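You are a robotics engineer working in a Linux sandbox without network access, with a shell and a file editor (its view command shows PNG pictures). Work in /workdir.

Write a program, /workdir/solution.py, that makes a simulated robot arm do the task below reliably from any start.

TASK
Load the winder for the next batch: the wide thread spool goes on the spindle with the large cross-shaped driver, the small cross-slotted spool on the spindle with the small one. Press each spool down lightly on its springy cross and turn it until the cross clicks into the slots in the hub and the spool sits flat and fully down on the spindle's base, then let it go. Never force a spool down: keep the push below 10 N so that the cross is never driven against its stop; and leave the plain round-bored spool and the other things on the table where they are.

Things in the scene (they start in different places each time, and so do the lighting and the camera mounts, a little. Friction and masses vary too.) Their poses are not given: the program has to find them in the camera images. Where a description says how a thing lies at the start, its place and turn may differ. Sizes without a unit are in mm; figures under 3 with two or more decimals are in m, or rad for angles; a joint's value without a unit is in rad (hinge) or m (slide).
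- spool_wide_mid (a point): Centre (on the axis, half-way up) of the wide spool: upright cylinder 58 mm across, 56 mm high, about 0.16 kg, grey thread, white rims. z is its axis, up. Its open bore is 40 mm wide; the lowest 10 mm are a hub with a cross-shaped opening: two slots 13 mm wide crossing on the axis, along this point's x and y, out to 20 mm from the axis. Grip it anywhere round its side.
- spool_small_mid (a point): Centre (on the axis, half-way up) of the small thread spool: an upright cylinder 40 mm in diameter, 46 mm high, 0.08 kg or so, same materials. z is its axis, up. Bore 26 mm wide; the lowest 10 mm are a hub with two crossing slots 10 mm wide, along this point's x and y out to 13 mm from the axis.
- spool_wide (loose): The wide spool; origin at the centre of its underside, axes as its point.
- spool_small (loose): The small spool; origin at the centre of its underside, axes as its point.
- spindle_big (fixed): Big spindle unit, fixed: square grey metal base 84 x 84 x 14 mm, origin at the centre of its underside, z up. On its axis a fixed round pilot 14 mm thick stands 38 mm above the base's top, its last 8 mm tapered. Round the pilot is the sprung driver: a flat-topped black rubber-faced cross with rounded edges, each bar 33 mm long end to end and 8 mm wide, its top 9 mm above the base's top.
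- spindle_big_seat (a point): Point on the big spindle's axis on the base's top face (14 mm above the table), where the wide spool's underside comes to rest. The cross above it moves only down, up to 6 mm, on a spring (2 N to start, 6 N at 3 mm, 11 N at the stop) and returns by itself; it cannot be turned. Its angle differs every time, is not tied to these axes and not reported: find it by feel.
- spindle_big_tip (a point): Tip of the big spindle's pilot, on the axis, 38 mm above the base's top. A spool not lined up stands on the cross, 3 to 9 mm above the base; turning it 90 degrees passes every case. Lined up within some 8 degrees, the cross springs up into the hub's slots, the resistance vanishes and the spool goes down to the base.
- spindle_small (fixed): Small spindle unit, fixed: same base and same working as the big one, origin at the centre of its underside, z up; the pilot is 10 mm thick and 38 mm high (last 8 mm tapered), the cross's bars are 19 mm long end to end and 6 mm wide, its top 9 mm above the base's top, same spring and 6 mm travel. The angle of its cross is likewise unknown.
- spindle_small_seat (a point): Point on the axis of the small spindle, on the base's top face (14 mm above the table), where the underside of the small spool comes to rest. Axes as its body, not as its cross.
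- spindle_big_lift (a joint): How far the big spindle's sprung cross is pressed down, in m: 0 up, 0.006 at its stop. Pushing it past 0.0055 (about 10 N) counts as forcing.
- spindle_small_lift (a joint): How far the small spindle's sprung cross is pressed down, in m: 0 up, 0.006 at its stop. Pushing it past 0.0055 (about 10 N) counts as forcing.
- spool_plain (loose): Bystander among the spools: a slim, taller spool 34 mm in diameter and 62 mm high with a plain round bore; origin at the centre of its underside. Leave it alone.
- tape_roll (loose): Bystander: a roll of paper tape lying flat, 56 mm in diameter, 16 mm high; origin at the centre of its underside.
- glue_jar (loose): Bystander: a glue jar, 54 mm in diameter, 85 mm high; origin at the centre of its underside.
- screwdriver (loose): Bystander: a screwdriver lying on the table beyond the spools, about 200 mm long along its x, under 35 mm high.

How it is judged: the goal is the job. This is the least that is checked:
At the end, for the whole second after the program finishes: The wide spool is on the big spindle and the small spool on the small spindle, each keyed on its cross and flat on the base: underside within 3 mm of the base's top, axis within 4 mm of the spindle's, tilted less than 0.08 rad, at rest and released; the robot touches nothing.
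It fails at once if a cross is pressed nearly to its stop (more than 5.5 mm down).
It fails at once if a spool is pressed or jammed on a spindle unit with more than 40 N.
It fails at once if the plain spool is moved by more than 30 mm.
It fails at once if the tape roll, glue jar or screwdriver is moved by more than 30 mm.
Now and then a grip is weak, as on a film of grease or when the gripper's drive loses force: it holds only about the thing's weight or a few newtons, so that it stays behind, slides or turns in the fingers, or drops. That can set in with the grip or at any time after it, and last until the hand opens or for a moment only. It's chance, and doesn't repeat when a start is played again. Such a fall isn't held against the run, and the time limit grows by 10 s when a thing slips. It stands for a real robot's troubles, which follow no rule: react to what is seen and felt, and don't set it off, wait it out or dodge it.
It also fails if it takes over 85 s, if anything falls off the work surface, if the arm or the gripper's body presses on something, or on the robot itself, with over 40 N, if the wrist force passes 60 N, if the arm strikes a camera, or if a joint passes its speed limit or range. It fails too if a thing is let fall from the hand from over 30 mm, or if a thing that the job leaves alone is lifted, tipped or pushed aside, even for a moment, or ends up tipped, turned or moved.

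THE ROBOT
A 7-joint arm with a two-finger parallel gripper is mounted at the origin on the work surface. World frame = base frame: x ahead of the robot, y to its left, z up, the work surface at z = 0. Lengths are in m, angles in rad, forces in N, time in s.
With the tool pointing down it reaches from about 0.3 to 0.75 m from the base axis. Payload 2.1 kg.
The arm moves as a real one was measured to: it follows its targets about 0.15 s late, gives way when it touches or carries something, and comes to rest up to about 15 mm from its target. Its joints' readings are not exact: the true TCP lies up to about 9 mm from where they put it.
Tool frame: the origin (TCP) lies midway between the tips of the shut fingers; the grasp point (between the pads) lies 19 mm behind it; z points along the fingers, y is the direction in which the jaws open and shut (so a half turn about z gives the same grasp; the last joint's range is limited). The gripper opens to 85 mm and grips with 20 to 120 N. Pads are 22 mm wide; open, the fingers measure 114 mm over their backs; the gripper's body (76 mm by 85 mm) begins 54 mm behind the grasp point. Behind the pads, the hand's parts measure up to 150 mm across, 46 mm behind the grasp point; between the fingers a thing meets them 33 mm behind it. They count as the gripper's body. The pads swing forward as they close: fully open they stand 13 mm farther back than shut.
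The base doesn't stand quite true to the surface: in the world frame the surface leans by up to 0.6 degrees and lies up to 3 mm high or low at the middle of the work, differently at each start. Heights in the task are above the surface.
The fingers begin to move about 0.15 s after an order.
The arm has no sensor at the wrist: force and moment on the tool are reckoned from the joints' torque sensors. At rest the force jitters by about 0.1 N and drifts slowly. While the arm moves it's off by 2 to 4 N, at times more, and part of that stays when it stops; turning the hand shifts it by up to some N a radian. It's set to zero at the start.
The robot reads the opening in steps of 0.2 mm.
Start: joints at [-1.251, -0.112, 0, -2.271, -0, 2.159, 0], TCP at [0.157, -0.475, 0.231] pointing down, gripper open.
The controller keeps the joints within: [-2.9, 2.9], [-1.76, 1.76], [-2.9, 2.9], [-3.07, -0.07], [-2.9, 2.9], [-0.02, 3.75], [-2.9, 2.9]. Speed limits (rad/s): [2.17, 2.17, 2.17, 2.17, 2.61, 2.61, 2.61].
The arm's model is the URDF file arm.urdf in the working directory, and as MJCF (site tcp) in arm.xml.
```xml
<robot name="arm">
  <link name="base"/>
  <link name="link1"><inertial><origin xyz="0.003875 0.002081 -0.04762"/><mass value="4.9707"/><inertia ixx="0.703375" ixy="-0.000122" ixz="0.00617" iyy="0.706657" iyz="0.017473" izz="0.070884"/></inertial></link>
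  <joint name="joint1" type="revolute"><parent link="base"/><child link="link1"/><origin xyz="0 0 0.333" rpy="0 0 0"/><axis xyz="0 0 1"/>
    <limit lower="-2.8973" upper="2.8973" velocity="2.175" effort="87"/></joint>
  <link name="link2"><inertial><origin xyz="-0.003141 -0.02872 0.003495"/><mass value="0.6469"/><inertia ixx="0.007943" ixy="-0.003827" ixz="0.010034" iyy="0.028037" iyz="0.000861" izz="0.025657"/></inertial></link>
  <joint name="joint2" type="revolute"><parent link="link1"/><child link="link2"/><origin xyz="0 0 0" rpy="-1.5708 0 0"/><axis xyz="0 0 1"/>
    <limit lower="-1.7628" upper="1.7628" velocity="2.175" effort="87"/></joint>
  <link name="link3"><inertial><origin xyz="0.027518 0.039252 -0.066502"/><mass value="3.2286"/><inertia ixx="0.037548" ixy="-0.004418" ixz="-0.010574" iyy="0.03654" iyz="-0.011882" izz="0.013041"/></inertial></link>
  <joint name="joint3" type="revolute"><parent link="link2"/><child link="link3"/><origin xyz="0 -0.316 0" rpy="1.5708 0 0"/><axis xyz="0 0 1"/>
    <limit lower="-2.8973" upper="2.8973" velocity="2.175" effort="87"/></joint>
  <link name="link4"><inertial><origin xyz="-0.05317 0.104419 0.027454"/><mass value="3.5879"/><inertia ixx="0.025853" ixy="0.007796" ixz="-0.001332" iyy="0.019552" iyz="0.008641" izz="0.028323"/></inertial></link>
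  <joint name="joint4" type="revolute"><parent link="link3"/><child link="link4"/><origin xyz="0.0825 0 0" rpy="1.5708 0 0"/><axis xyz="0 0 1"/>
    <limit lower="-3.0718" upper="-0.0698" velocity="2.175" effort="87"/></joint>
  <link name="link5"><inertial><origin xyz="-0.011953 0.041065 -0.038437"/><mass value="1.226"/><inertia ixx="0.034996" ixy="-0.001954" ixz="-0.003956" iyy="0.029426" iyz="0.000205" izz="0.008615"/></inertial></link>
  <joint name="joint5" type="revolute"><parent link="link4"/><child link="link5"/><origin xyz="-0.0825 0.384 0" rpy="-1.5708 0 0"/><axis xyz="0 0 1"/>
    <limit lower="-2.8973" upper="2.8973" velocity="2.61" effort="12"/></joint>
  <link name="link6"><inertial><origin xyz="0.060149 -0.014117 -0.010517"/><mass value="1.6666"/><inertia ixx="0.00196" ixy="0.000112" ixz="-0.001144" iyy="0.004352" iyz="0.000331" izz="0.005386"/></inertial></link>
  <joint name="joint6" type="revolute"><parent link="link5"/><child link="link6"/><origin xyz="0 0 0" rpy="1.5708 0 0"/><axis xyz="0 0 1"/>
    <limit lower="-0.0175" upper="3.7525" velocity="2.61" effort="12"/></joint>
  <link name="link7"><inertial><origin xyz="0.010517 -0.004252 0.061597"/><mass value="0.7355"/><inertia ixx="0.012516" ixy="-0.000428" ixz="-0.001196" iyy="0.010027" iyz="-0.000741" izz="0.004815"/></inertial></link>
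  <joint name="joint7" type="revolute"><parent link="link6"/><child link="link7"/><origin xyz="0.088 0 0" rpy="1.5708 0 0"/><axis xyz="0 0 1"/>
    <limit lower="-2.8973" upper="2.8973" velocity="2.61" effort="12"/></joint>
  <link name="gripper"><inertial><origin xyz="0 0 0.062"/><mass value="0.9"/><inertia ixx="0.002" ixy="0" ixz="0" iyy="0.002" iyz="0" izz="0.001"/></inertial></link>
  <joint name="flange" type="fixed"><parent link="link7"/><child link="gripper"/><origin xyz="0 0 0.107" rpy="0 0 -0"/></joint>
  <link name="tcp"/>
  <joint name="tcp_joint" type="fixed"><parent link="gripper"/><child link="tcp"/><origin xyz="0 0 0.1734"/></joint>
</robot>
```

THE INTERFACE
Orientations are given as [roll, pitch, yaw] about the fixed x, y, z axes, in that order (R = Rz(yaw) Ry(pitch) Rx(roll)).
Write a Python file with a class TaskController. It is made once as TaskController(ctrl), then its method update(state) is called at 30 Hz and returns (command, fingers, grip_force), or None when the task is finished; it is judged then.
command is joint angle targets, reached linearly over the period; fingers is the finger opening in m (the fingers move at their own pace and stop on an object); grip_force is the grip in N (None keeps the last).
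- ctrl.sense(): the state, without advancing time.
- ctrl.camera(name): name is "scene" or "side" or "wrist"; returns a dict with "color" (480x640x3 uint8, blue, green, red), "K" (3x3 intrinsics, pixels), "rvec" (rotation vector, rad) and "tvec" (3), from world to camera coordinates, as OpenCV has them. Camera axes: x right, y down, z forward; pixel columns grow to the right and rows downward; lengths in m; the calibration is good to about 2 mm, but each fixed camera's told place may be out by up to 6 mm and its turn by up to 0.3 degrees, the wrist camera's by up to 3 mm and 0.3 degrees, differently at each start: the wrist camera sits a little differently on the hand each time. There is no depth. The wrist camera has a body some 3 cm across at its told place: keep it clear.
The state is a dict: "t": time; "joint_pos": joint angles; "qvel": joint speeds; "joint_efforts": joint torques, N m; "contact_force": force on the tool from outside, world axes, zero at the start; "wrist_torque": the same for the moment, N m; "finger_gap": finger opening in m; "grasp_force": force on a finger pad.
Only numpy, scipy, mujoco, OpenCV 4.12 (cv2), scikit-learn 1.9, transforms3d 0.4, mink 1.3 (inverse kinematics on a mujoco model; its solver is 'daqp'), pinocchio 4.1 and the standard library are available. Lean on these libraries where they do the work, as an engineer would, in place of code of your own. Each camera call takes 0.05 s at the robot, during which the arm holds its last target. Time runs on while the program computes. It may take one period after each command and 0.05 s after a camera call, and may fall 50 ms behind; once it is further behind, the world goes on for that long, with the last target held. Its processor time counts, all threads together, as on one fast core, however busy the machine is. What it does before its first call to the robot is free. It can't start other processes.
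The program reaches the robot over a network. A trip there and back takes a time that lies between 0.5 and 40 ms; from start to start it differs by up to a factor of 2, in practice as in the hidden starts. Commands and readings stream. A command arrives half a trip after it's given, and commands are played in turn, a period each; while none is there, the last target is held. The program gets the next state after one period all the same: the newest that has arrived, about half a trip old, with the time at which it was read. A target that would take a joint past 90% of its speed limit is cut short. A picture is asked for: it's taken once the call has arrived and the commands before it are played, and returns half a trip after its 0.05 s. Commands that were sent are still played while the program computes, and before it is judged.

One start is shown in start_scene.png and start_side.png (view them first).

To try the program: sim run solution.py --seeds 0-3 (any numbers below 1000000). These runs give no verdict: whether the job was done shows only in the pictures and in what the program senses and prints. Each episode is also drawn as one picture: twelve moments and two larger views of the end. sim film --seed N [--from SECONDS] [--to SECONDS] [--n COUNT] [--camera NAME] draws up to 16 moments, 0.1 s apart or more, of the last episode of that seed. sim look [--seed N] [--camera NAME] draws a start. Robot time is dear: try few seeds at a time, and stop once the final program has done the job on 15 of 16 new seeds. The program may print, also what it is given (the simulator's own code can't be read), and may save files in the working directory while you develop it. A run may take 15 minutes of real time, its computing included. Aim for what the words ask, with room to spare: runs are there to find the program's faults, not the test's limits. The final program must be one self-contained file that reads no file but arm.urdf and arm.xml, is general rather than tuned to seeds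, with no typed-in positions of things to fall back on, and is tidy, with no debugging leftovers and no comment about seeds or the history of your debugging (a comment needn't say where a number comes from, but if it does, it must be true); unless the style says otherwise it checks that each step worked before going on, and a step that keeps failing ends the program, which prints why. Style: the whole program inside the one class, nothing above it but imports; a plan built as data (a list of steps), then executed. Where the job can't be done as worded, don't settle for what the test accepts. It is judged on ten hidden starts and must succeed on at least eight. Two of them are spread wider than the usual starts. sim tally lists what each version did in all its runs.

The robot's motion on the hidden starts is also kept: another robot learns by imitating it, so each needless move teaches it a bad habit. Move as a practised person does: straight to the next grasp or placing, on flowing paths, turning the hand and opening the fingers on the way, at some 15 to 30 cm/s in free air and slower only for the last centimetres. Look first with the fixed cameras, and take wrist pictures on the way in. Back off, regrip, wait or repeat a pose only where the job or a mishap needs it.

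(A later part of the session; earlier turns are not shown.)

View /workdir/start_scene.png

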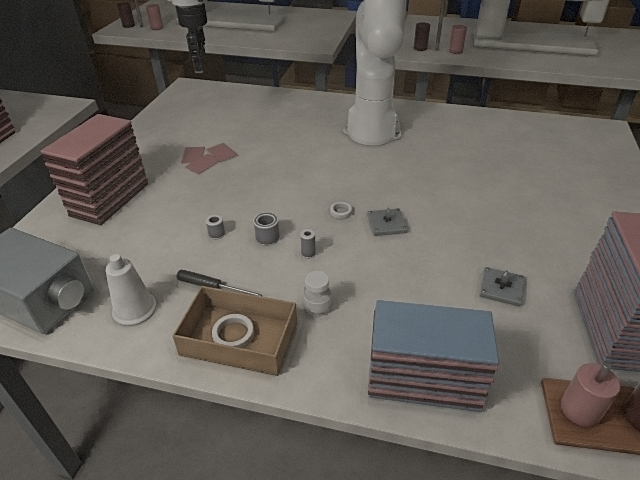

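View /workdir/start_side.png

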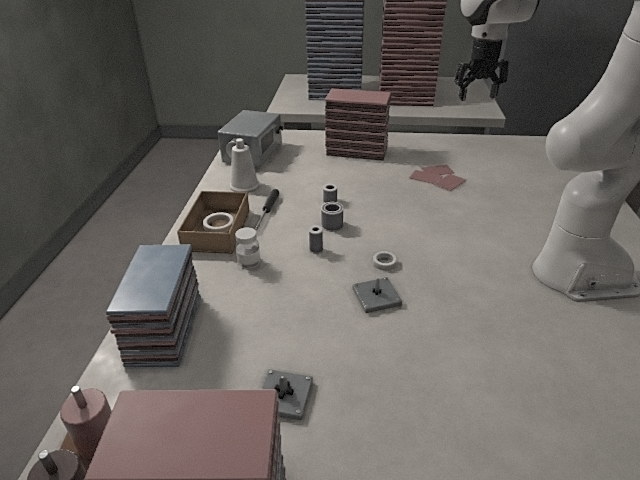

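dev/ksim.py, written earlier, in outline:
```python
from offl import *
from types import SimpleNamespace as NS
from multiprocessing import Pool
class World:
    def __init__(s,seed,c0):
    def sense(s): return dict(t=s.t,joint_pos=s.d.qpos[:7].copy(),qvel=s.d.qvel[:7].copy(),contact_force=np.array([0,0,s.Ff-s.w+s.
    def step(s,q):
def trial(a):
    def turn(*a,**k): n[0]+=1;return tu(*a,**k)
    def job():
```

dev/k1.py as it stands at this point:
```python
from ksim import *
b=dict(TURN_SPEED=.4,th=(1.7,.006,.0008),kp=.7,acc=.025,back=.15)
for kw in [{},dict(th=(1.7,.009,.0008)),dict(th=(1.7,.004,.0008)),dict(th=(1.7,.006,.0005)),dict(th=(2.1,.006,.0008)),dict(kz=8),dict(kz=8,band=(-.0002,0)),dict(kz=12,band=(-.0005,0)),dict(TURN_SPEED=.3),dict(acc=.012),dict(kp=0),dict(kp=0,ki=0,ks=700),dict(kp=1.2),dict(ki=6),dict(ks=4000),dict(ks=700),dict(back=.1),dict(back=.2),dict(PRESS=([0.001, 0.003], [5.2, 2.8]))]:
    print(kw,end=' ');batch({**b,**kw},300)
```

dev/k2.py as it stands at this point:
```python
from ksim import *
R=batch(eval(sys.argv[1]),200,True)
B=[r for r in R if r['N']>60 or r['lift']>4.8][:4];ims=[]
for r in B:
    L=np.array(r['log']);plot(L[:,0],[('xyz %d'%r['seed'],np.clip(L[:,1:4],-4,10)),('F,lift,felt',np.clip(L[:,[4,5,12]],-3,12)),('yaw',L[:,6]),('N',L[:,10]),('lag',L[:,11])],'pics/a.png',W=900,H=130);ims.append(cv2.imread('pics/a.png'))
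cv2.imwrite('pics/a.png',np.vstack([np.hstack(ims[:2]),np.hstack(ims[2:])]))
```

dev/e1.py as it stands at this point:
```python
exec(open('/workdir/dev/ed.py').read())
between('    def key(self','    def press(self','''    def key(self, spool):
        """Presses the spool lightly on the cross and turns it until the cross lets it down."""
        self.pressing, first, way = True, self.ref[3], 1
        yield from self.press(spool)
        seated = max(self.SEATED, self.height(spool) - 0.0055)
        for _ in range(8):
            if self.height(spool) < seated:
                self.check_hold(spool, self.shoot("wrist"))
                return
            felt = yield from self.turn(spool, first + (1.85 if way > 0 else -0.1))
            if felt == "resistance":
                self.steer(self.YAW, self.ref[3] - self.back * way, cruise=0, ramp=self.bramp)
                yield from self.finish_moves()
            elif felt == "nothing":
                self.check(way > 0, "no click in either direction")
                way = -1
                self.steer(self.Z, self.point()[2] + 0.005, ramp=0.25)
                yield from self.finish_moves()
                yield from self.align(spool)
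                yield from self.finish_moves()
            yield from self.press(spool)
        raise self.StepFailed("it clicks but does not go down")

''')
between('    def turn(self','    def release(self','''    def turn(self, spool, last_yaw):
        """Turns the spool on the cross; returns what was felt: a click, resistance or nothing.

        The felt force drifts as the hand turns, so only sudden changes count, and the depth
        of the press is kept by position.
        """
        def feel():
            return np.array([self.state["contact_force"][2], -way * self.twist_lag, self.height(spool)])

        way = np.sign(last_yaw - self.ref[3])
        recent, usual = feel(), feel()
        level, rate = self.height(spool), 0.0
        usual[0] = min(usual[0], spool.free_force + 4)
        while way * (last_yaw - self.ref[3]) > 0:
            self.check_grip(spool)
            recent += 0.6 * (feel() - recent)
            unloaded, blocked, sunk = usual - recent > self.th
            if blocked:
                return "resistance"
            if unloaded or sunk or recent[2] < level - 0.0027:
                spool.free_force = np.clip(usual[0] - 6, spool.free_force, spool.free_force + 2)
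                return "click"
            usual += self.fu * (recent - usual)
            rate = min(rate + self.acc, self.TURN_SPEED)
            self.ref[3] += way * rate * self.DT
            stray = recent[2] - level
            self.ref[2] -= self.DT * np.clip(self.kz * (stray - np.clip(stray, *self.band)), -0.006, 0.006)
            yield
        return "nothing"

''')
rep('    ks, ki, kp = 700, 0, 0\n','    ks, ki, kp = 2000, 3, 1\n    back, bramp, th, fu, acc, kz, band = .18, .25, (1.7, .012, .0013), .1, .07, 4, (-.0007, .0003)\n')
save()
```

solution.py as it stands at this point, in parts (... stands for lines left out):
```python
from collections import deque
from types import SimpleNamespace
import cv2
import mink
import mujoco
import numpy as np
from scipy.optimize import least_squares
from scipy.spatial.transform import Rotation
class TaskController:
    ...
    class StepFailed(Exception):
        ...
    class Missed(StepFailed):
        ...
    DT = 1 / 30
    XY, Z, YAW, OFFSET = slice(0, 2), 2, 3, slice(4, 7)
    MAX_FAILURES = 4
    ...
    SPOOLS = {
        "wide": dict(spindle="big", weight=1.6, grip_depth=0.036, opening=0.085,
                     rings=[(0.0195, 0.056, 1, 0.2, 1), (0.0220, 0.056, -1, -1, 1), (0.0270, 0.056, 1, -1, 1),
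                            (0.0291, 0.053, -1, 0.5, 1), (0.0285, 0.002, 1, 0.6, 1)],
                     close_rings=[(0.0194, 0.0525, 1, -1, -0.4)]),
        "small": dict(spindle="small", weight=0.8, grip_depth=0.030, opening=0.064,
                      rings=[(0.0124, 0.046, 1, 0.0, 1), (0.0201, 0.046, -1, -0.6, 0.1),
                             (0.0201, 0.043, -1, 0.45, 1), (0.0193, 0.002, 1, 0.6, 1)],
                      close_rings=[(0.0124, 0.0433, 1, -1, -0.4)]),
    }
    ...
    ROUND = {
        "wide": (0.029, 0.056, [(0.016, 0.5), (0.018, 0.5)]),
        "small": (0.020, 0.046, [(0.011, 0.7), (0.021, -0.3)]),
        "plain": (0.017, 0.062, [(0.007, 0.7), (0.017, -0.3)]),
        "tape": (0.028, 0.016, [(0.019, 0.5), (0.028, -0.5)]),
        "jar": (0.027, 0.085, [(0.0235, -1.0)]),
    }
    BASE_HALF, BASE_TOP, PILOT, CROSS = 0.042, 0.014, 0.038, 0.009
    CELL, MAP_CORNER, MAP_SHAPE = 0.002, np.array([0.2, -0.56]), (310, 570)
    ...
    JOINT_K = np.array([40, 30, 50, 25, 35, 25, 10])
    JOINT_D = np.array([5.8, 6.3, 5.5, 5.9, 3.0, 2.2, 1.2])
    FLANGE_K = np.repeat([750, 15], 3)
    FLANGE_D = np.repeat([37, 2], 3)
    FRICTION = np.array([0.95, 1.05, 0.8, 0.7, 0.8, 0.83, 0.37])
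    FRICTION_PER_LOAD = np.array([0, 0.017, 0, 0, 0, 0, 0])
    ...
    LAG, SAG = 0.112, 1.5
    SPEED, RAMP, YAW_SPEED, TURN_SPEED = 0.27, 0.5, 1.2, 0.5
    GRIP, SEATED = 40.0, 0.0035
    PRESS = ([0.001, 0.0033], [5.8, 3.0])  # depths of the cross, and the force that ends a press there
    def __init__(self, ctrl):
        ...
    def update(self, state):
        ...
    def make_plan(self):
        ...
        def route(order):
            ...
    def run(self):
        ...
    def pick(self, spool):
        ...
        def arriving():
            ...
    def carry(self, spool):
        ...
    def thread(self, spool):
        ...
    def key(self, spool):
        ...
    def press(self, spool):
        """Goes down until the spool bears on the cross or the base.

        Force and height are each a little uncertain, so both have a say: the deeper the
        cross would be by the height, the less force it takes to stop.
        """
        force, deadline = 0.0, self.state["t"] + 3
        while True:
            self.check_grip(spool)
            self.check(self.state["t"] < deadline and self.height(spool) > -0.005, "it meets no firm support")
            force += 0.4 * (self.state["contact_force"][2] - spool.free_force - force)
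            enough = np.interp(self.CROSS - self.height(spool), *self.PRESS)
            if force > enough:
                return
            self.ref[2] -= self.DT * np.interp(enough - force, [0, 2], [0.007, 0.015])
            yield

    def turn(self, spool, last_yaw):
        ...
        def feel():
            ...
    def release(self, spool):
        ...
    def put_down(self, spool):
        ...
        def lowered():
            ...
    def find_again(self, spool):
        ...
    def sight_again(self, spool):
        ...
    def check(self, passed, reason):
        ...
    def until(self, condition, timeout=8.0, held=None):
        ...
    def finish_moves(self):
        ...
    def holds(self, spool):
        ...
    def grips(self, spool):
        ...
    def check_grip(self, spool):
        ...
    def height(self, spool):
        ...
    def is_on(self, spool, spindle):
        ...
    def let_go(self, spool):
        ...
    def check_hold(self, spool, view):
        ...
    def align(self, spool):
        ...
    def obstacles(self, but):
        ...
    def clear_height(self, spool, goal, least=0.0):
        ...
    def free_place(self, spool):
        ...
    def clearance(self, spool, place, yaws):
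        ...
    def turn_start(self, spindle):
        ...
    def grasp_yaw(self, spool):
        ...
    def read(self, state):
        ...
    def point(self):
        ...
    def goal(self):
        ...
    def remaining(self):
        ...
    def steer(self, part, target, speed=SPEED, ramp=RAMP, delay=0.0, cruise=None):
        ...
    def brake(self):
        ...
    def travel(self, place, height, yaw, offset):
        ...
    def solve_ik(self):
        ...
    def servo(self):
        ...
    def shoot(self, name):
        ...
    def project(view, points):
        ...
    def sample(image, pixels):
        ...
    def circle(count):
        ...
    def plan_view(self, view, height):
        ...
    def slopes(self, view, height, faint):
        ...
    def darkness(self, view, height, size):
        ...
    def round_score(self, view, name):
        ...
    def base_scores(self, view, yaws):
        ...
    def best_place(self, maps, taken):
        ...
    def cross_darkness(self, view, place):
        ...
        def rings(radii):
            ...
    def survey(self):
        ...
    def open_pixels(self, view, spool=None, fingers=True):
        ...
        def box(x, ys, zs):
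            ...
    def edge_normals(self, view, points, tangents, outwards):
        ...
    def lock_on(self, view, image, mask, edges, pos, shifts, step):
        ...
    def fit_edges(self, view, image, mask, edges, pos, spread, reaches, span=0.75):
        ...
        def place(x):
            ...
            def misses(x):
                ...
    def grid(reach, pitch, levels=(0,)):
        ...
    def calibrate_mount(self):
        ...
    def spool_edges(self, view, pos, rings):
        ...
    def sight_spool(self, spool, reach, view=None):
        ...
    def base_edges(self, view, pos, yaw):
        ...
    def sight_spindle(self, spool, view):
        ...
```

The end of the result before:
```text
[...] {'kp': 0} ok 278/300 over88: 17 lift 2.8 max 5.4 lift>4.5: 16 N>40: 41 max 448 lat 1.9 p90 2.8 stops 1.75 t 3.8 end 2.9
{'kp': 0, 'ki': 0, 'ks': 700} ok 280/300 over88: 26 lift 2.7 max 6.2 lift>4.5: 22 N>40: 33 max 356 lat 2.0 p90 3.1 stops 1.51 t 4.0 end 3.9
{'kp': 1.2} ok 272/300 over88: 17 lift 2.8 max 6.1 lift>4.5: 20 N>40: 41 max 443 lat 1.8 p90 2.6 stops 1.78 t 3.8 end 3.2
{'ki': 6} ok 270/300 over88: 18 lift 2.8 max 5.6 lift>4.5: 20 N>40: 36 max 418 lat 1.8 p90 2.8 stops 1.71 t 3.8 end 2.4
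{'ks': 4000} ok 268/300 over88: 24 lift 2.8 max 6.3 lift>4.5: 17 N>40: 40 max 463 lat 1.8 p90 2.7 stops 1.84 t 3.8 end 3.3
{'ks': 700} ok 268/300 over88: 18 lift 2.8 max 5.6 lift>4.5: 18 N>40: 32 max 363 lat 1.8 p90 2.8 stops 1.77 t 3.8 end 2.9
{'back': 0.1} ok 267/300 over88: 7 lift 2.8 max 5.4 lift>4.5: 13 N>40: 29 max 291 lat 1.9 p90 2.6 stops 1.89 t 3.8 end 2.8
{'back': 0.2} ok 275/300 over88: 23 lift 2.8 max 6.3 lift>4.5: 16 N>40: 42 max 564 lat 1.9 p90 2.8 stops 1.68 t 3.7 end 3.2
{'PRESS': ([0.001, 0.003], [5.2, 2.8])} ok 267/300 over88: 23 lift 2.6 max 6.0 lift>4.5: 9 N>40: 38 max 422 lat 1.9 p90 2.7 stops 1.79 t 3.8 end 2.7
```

```bash
cd /workdir/dev; sed -i "s/B=\[r for r in R if r\['N'\]>60 or r\['lift'\]>4.8\]\[:4\]/B=[r for r in R if eval(sys.argv[2])][:6]/; s/W=900,H=130/W=620,H=130/; s/np.hstack(ims\[:2\]),np.hstack(ims\[2:\])/np.hstack(ims[:3]),np.hstack(ims[3:])/" k2.py; OMP_NUM_THREADS=1 python k2.py "dict(TURN_SPEED=.4,th=(1.9,.006,.0008),kp=.7,acc=.025,back=.15)" "r['N']>50 or r['deg']>92" | grep -v "'ok': True"
```

View /workdir/pics/a.png

```text
{'TURN_SPEED': 0.4, 'th': (1.9, 0.006, 0.0008), 'kp': 0.7, 'acc': 0.025, 'back': 0.15} ok 187/200 over88: 9 lift 2.8 max 5.8 lift>4.5: 6 N>40: 16 max 389 lat 1.9 p90 2.6 stops 1.49 t 3.7 end 3.0
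{'seed': 8, 'ok': np.False_, 'why': 'it clicks but does not go down', 'deg': 77.3, 'lift': 5.1, 'N': 19.9, 'lat': 2.5, 'n': 8, 't': 5.6, 'end': 3.0}
{'seed': 31, 'ok': np.False_, 'why': 'it clicks but does not go down', 'deg': 94.3, 'lift': 4.0, 'N': 388.5, 'lat': 2.0, 'n': 8, 't': 6.1, 'end': 1.2}
{'seed': 41, 'ok': np.False_, 'why': 'it clicks but does not go down', 'deg': 125.6, 'lift': 3.5, 'N': 383.0, 'lat': 2.1, 'n': 8, 't': 7.7, 'end': 0.8}
{'seed': 53, 'ok': np.False_, 'why': '', 'deg': 64.8, 'lift': 4.0, 'N': 17.2, 'lat': 1.8, 'n': 2, 't': 5.2, 'end': 0.8}
{'seed': 71, 'ok': False, 'why': 'it clicks but does not go down', 'deg': 72.3, 'lift': 4.0, 'N': 14.7, 'lat': 2.1, 'n': 8, 't': 4.8, 'end': 0.4}
{'seed': 104, 'ok': np.False_, 'why': '', 'deg': 56.5, 'lift': 3.5, 'N': 155.0, 'lat': 1.5, 'n': 2, 't': 4.7, 'end': 0.0}
{'seed': 131, 'ok': np.False_, 'why': '', 'deg': 60.0, 'lift': 2.8, 'N': 12.9, 'lat': 1.7, 'n': 1, 't': 4.8, 'end': 1.1}
{'seed': 134, 'ok': np.False_, 'why': '', 'deg': 94.8, 'lift': 3.5, 'N': 156.5, 'lat': 1.9, 'n': 5, 't': 6.9, 'end': 0.0}
{'seed': 137, 'ok': np.False_, 'why': 'it clicks but does not go down', 'deg': 107.2, 'lift': 5.8, 'N': 299.1, 'lat': 1.9, 'n': 8, 't': 6.7, 'end': 2.1}
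{'seed': 140, 'ok': np.False_, 'why': 'it clicks but does not go down', 'deg': 92.1, 'lift': 4.4, 'N': 65.3, 'lat': 2.8, 'n': 8, 't': 6.1, 'end': 2.3}
{'seed': 161, 'ok': np.False_, 'why': 'it clicks but does not go down', 'deg': 81.3, 'lift': 5.3, 'N': 370.4, 'lat': 2.4, 'n': 8, 't': 5.9, 'end': 1.1}
{'seed': 183, 'ok': np.False_, 'why': 'it clicks but does not go down', 'deg': 88.7, 'lift': 3.6, 'N': 45.2, 'lat': 2.4, 'n': 8, 't': 6.1, 'end': 1.6}
{'seed': 197, 'ok': np.False_, 'why': '', 'deg': 0.0, 'lift': 1.8, 'N': 4.7, 'lat': 0.5, 'n': 0, 't': 1.9, 'end': 0.4}
```

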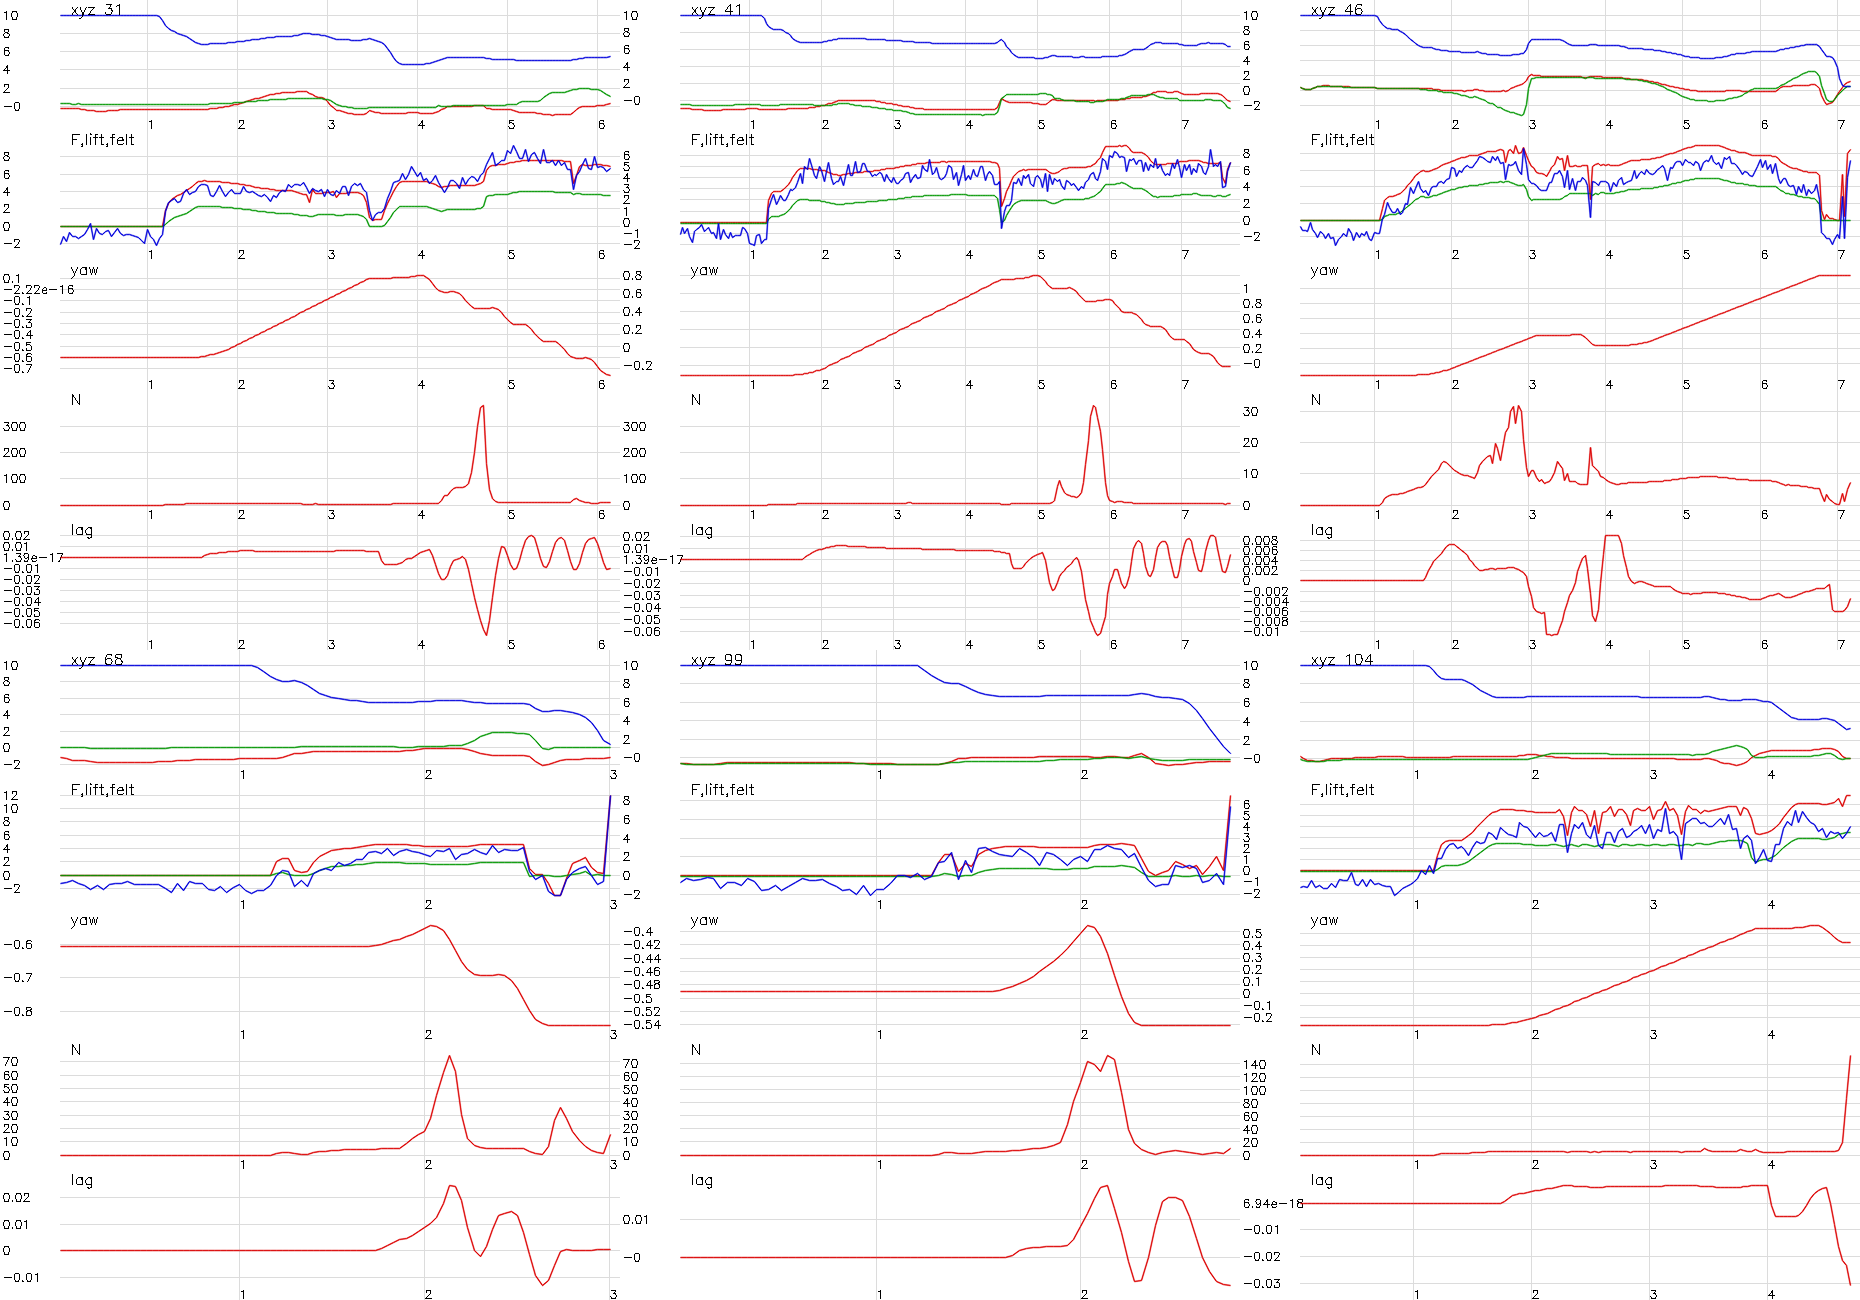

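```bash
cd /workdir; cat > dev/e1.py <<'EOF'
exec(open('/workdir/dev/ed.py').read())
rep('        usual[0] = min(usual[0], spool.free_force + 4)\n','        usual[:2] = min(usual[0], spool.free_force + 4), min(usual[1], -self.lag0)\n')
rep('''                return "click"
''','''                self.steer(self.YAW, self.ref[3] + way * self.coast, cruise=0, ramp=0.2)
                return "click"
''')
rep('    back, bramp,','    lag0, coast = .005, 0\n    back, bramp,')
save()
EOF
python dev/e1.py; cd dev; cat > k1.py <<'EOF'
from ksim import *
b=dict(TURN_SPEED=.4,th=(1.9,.006,.0008),kp=.7,acc=.025,back=.12)
for kw in [{},dict(coast=.03),dict(coast=.06),dict(coast=.09),dict(lag0=.008),dict(lag0=.008,coast=.04),dict(lag0=.008,coast=.04,back=.08),dict(lag0=.008,coast=.04,th=(1.9,.004,.0008)),dict(lag0=.008,coast=.04,th=(1.9,.009,.0008)),dict(lag0=.008,coast=.04,th=(1.9,.006,.0012)),dict(lag0=.008,coast=.04,th=(1.6,.006,.0008)),dict(lag0=.008,coast=.04,th=(2.3,.006,.0008))]:
    print(kw,end=' ');batch({**b,**kw},300)
EOF
OMP_NUM_THREADS=1 python k1.py | sed "s/ {'TURN.*} / /"
```

```text
{} ok 288/300 over88: 6 lift 2.8 max 5.4 lift>4.5: 11 N>40: 18 max 266 lat 1.9 p90 2.7 stops 1.25 t 3.7 end 2.4
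{'coast': 0.03} ok 288/300 over88: 5 lift 2.8 max 5.4 lift>4.5: 11 N>40: 19 max 276 lat 1.9 p90 2.8 stops 1.20 t 3.7 end 2.8
{'coast': 0.06} ok 287/300 over88: 5 lift 2.8 max 5.4 lift>4.5: 10 N>40: 17 max 279 lat 1.9 p90 2.8 stops 1.23 t 3.7 end 2.4
{'coast': 0.09} ok 287/300 over88: 10 lift 2.8 max 5.4 lift>4.5: 12 N>40: 29 max 284 lat 1.9 p90 2.8 stops 1.31 t 3.7 end 2.3
{'lag0': 0.008} ok 287/300 over88: 8 lift 2.8 max 5.4 lift>4.5: 12 N>40: 18 max 278 lat 1.9 p90 2.7 stops 1.25 t 3.7 end 2.4
{'lag0': 0.008, 'coast': 0.04} ok 287/300 over88: 8 lift 2.8 max 5.4 lift>4.5: 13 N>40: 20 max 285 lat 1.9 p90 2.8 stops 1.23 t 3.7 end 2.8
{'lag0': 0.008, 'coast': 0.04, 'back': 0.08} ok 286/300 over88: 4 lift 2.8 max 5.4 lift>4.5: 12 N>40: 20 max 247 lat 1.9 p90 2.8 stops 1.25 t 3.7 end 2.8
{'lag0': 0.008, 'coast': 0.04, 'th': (1.9, 0.004, 0.0008)} ok 283/300 over88: 9 lift 2.8 max 5.4 lift>4.5: 12 N>40: 25 max 269 lat 1.9 p90 2.8 stops 1.42 t 3.7 end 2.6
{'lag0': 0.008, 'coast': 0.04, 'th': (1.9, 0.009, 0.0008)} ok 288/300 over88: 8 lift 2.8 max 5.4 lift>4.5: 12 N>40: 19 max 295 lat 1.9 p90 2.8 stops 1.20 t 3.7 end 2.8
{'lag0': 0.008, 'coast': 0.04, 'th': (1.9, 0.006, 0.0012)} ok 291/300 over88: 8 lift 2.8 max 5.4 lift>4.5: 11 N>40: 20 max 269 lat 1.9 p90 2.8 stops 1.17 t 3.7 end 2.6
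{'lag0': 0.008, 'coast': 0.04, 'th': (1.6, 0.006, 0.0008)} ok 283/300 over88: 8 lift 2.8 max 5.4 lift>4.5: 13 N>40: 21 max 285 lat 1.9 p90 2.8 stops 1.37 t 3.7 end 2.5
{'lag0': 0.008, 'coast': 0.04, 'th': (2.3, 0.006, 0.0008)} ok 288/300 over88: 8 lift 2.8 max 5.4 lift>4.5: 12 N>40: 17 max 285 lat 1.9 p90 2.8 stops 1.14 t 3.7 end 2.8
```

```bash
cd /workdir/dev; OMP_NUM_THREADS=1 python k2.py "dict(TURN_SPEED=.4,th=(1.9,.006,.001),kp=.7,acc=.025,back=.12,coast=.04)" "r['lift']>4.5 or not r['ok']" | cut -c1-200
```

View /workdir/pics/a.png

```text
{'TURN_SPEED': 0.4, 'th': (1.9, 0.006, 0.001), 'kp': 0.7, 'acc': 0.025, 'back': 0.12, 'coast': 0.04} ok 197/200 over88: 1 lift 2.8 max 4.9 lift>4.5: 6 N>40: 6 max 193 lat 1.9 p90 2.7 stops 1.09 t 3.6 
{'seed': 8, 'ok': True, 'why': '', 'deg': 58.1, 'lift': 4.9, 'N': 14.4, 'lat': 2.5, 'n': 2, 't': 5.0, 'end': 1.9}
{'seed': 13, 'ok': True, 'why': '', 'deg': 24.1, 'lift': 2.3, 'N': 32.8, 'lat': 1.6, 'n': 1, 't': 3.1, 'end': 1.7}
{'seed': 17, 'ok': np.False_, 'why': 'it clicks but does not go down', 'deg': 85.1, 'lift': 4.2, 'N': 23.9, 'lat': 1.5, 'n': 8, 't': 6.6, 'end': 1.5}
{'seed': 27, 'ok': True, 'why': '', 'deg': 55.4, 'lift': 3.3, 'N': 35.6, 'lat': 2.1, 'n': 1, 't': 4.5, 'end': 1.8}
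{'seed': 32, 'ok': True, 'why': '', 'deg': 71.7, 'lift': 3.9, 'N': 39.2, 'lat': 3.3, 'n': 3, 't': 5.5, 'end': 1.8}
{'seed': 44, 'ok': True, 'why': '', 'deg': 64.6, 'lift': 2.7, 'N': 32.3, 'lat': 1.4, 'n': 1, 't': 4.8, 'end': 2.0}
{'seed': 46, 'ok': True, 'why': '', 'deg': 72.5, 'lift': 4.7, 'N': 36.0, 'lat': 3.5, 'n': 3, 't': 5.7, 'end': 0.7}
{'seed': 51, 'ok': True, 'why': '', 'deg': 70.7, 'lift': 4.5, 'N': 19.5, 'lat': 2.3, 'n': 1, 't': 5.3, 'end': 1.9}
{'seed': 52, 'ok': True, 'why': '', 'deg': 31.7, 'lift': 4.4, 'N': 9.3, 'lat': 2.1, 'n': 2, 't': 3.8, 'end': 2.1}
{'seed': 56, 'ok': True, 'why': '', 'deg': 42.4, 'lift': 2.4, 'N': 30.9, 'lat': 2.2, 'n': 1, 't': 4.0, 'end': 0.9}
{'seed': 68, 'ok': True, 'why': '', 'deg': 26.8, 'lift': 1.8, 'N': 151.3, 'lat': 1.3, 'n': 3, 't': 3.7, 'end': 0.7}
{'seed': 76, 'ok': True, 'why': '', 'deg': 14.1, 'lift': 3.1, 'N': 32.2, 'lat': 2.2, 'n': 1, 't': 2.6, 'end': 1.7}
{'seed': 80, 'ok': True, 'why': '', 'deg': 80.2, 'lift': 3.5, 'N': 37.9, 'lat': 2.9, 'n': 2, 't': 5.8, 'end': 2.2}
{'seed': 87, 'ok': True, 'why': '', 'deg': 61.9, 'lift': 4.4, 'N': 8.3, 'lat': 2.8, 'n': 2, 't': 5.1, 'end': 0.7}
{'seed': 88, 'ok': True, 'why': '', 'deg': 57.7, 'lift': 3.6, 'N': 30.6, 'lat': 3.7, 'n': 1, 't': 4.7, 'end': 1.4}
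{'seed': 99, 'ok': True, 'why': '', 'deg': 12.6, 'lift': 1.0, 'N': 82.0, 'lat': 1.2, 'n': 1, 't': 2.8, 'end': 0.1}
{'seed': 102, 'ok': True, 'why': '', 'deg': 57.7, 'lift': 2.8, 'N': 34.2, 'lat': 3.3, 'n': 1, 't': 4.6, 'end': 2.3}
{'seed': 107, 'ok': True, 'why': '', 'deg': 11.8, 'lift': 3.4, 'N': 32.4, 'lat': 1.3, 'n': 1, 't': 2.4, 'end': 0.5}
{'seed': 109, 'ok': True, 'why': '', 'deg': 155.2, 'lift': 4.5, 'N': 192.9, 'lat': 2.1, 'n': 7, 't': 10.3, 'end': 1.3}
{'seed': 131, 'ok': np.False_, 'why': '', 'deg': 62.3, 'lift': 2.8, 'N': 12.9, 'lat': 1.7, 'n': 1, 't': 4.8, 'end': 1.3}
{'seed': 134, 'ok': True, 'why': '', 'deg': 76.9, 'lift': 2.9, 'N': 33.1, 'lat': 2.5, 'n': 3, 't': 5.5, 'end': 0.6}
{'seed': 139, 'ok': True, 'why': '', 'deg': 22.5, 'lift': 3.2, 'N': 35.9, 'lat': 1.5, 'n': 1, 't': 3.1, 'end': 1.6}
{'seed': 141, 'ok': True, 'why': '', 'deg': 53.9, 'lift': 2.7, 'N': 35.3, 'lat': 2.1, 'n': 1, 't': 4.4, 'end': 1.6}
{'seed': 150, 'ok': True, 'why': '', 'deg': 21.8, 'lift': 4.4, 'N': 10.9, 'lat': 2.4, 'n': 1, 't': 3.3, 'end': 1.5}
{'seed': 153, 'ok': True, 'why': '', 'deg': 43.2, 'lift': 3.1, 'N': 106.0, 'lat': 2.0, 'n': 4, 't': 4.8, 'end': 2.0}
{'seed': 161, 'ok': True, 'why': '', 'deg': 22.7, 'lift': 4.6, 'N': 9.2, 'lat': 1.3, 'n': 2, 't': 3.2, 'end': 0.8}
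{'seed': 169, 'ok': True, 'why': '', 'deg': 71.8, 'lift': 4.6, 'N': 23.5, 'lat': 2.1, 'n': 2, 't': 5.5, 'end': 0.8}
{'seed': 175, 'ok': True, 'why': '', 'deg': 26.4, 'lift': 2.8, 'N': 33.6, 'lat': 2.6, 'n': 1, 't': 3.2, 'end': 1.6}
{'seed': 185, 'ok': True, 'why': '', 'deg': 69.1, 'lift': 3.7, 'N': 38.0, 'lat': 1.9, 'n': 1, 't': 4.9, 'end': 1.3}
{'seed': 186, 'ok': True, 'why': '', 'deg': 78.7, 'lift': 4.0, 'N': 56.4, 'lat': 2.5, 'n': 2, 't': 5.7, 'end': 2.1}
{'seed': 189, 'ok': True, 'why': '', 'deg': 25.6, 'lift': 3.2, 'N': 40.4, 'lat': 1.4, 'n': 1, 't': 3.1, 'end': 0.9}
{'seed': 197, 'ok': np.False_, 'why': '', 'deg': 0.0, 'lift': 1.8, 'N': 4.7, 'lat': 0.5, 'n': 0, 't': 1.9, 'end': 0.4}
```

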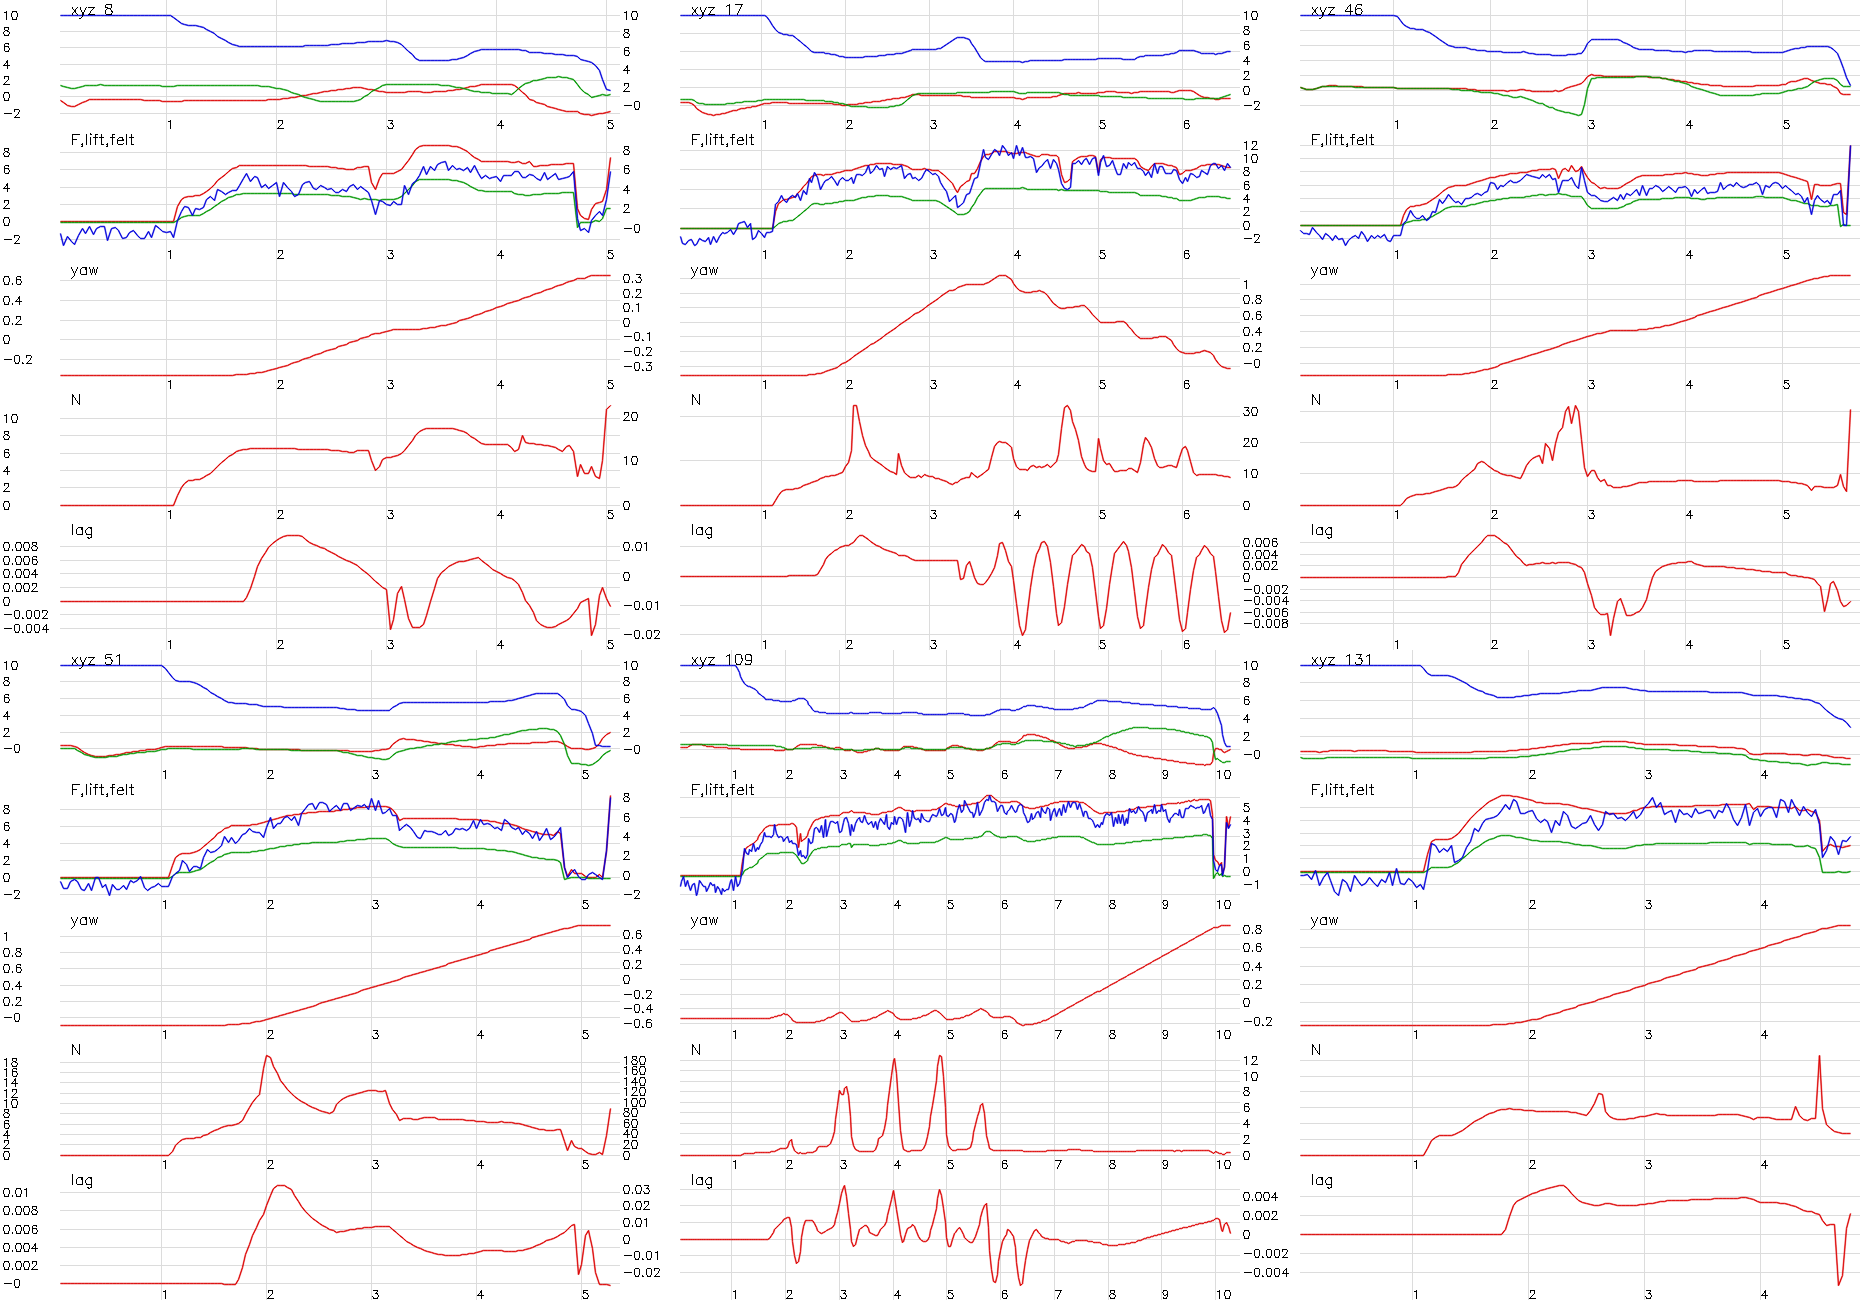

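```bash
cd /workdir; cat > dev/e1.py <<'EOF'
exec(open('/workdir/dev/ed.py').read())
rep('        usual[:2] = min(usual[0], spool.free_force + 4), min(usual[1], -self.lag0)\n','        usual[0] = min(usual[0], spool.free_force + 4)\n')
rep('-way * self.twist_lag, self.height','-max(way * self.twist_lag, self.lag0),\n                             self.height')
rep('[0, 2], [0.007, 0.015])','*self.ps)')
rep('    lag0, coast = .005, 0\n','    lag0, coast, ps = .005, 0.04, ([0,2],[.007,.015])\n')
save()
EOF
python dev/e1.py; cd dev; cat > k1.py <<'EOF'
from ksim import *
b=dict(TURN_SPEED=.4,th=(1.9,.006,.001),kp=.7,acc=.025,back=.12)
for kw in [{},dict(ps=([0,3],[.005,.015])),dict(ps=([0,3],[.004,.013])),dict(lag0=.003),dict(back=.16),dict(kp=.4),dict(kp=0,ki=2,ks=700),dict(kp=0,ki=0,ks=700),dict(TURN_SPEED=.33),dict(kz=7)]:
    print(kw,end=' ');batch({**b,**kw},400)
EOF
OMP_NUM_THREADS=1 python k1.py | sed "s/ {'TURN.*} / /"
```

```text
{} ok 387/400 over88: 12 lift 2.7 max 5.4 lift>4.5: 16 N>40: 25 max 293 lat 1.9 p90 2.8 stops 1.19 t 3.7 end 2.6
{'ps': ([0, 3], [0.005, 0.015])} ok 392/400 over88: 11 lift 2.5 max 5.4 lift>4.5: 4 N>40: 23 max 280 lat 1.9 p90 2.7 stops 1.14 t 3.7 end 2.5
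{'ps': ([0, 3], [0.004, 0.013])} ok 393/400 over88: 14 lift 2.3 max 5.3 lift>4.5: 5 N>40: 23 max 279 lat 1.9 p90 2.7 stops 1.11 t 3.9 end 2.5
{'lag0': 0.003} ok 390/400 over88: 8 lift 2.7 max 5.4 lift>4.5: 13 N>40: 24 max 285 lat 1.9 p90 2.8 stops 1.18 t 3.6 end 2.6
{'back': 0.16} ok 390/400 over88: 5 lift 2.7 max 5.9 lift>4.5: 13 N>40: 25 max 301 lat 1.9 p90 2.8 stops 1.11 t 3.6 end 2.6
{'kp': 0.4} ok 392/400 over88: 12 lift 2.7 max 5.5 lift>4.5: 17 N>40: 25 max 307 lat 1.9 p90 2.8 stops 1.16 t 3.7 end 2.5
{'kp': 0, 'ki': 2, 'ks': 700} ok 385/400 over88: 22 lift 2.7 max 5.4 lift>4.5: 15 N>40: 32 max 290 lat 2.0 p90 2.9 stops 1.28 t 3.9 end 4.5
{'kp': 0, 'ki': 0, 'ks': 700} ok 388/400 over88: 32 lift 2.7 max 6.3 lift>4.5: 13 N>40: 34 max 255 lat 1.9 p90 3.0 stops 1.19 t 4.0 end 3.2
{'TURN_SPEED': 0.33} ok 386/400 over88: 12 lift 2.7 max 5.1 lift>4.5: 12 N>40: 28 max 277 lat 1.8 p90 2.7 stops 1.18 t 3.9 end 2.4
{'kz': 7} ok 388/400 over88: 12 lift 2.7 max 5.1 lift>4.5: 15 N>40: 25 max 291 lat 1.9 p90 2.8 stops 1.23 t 3.7 end 2.4
```

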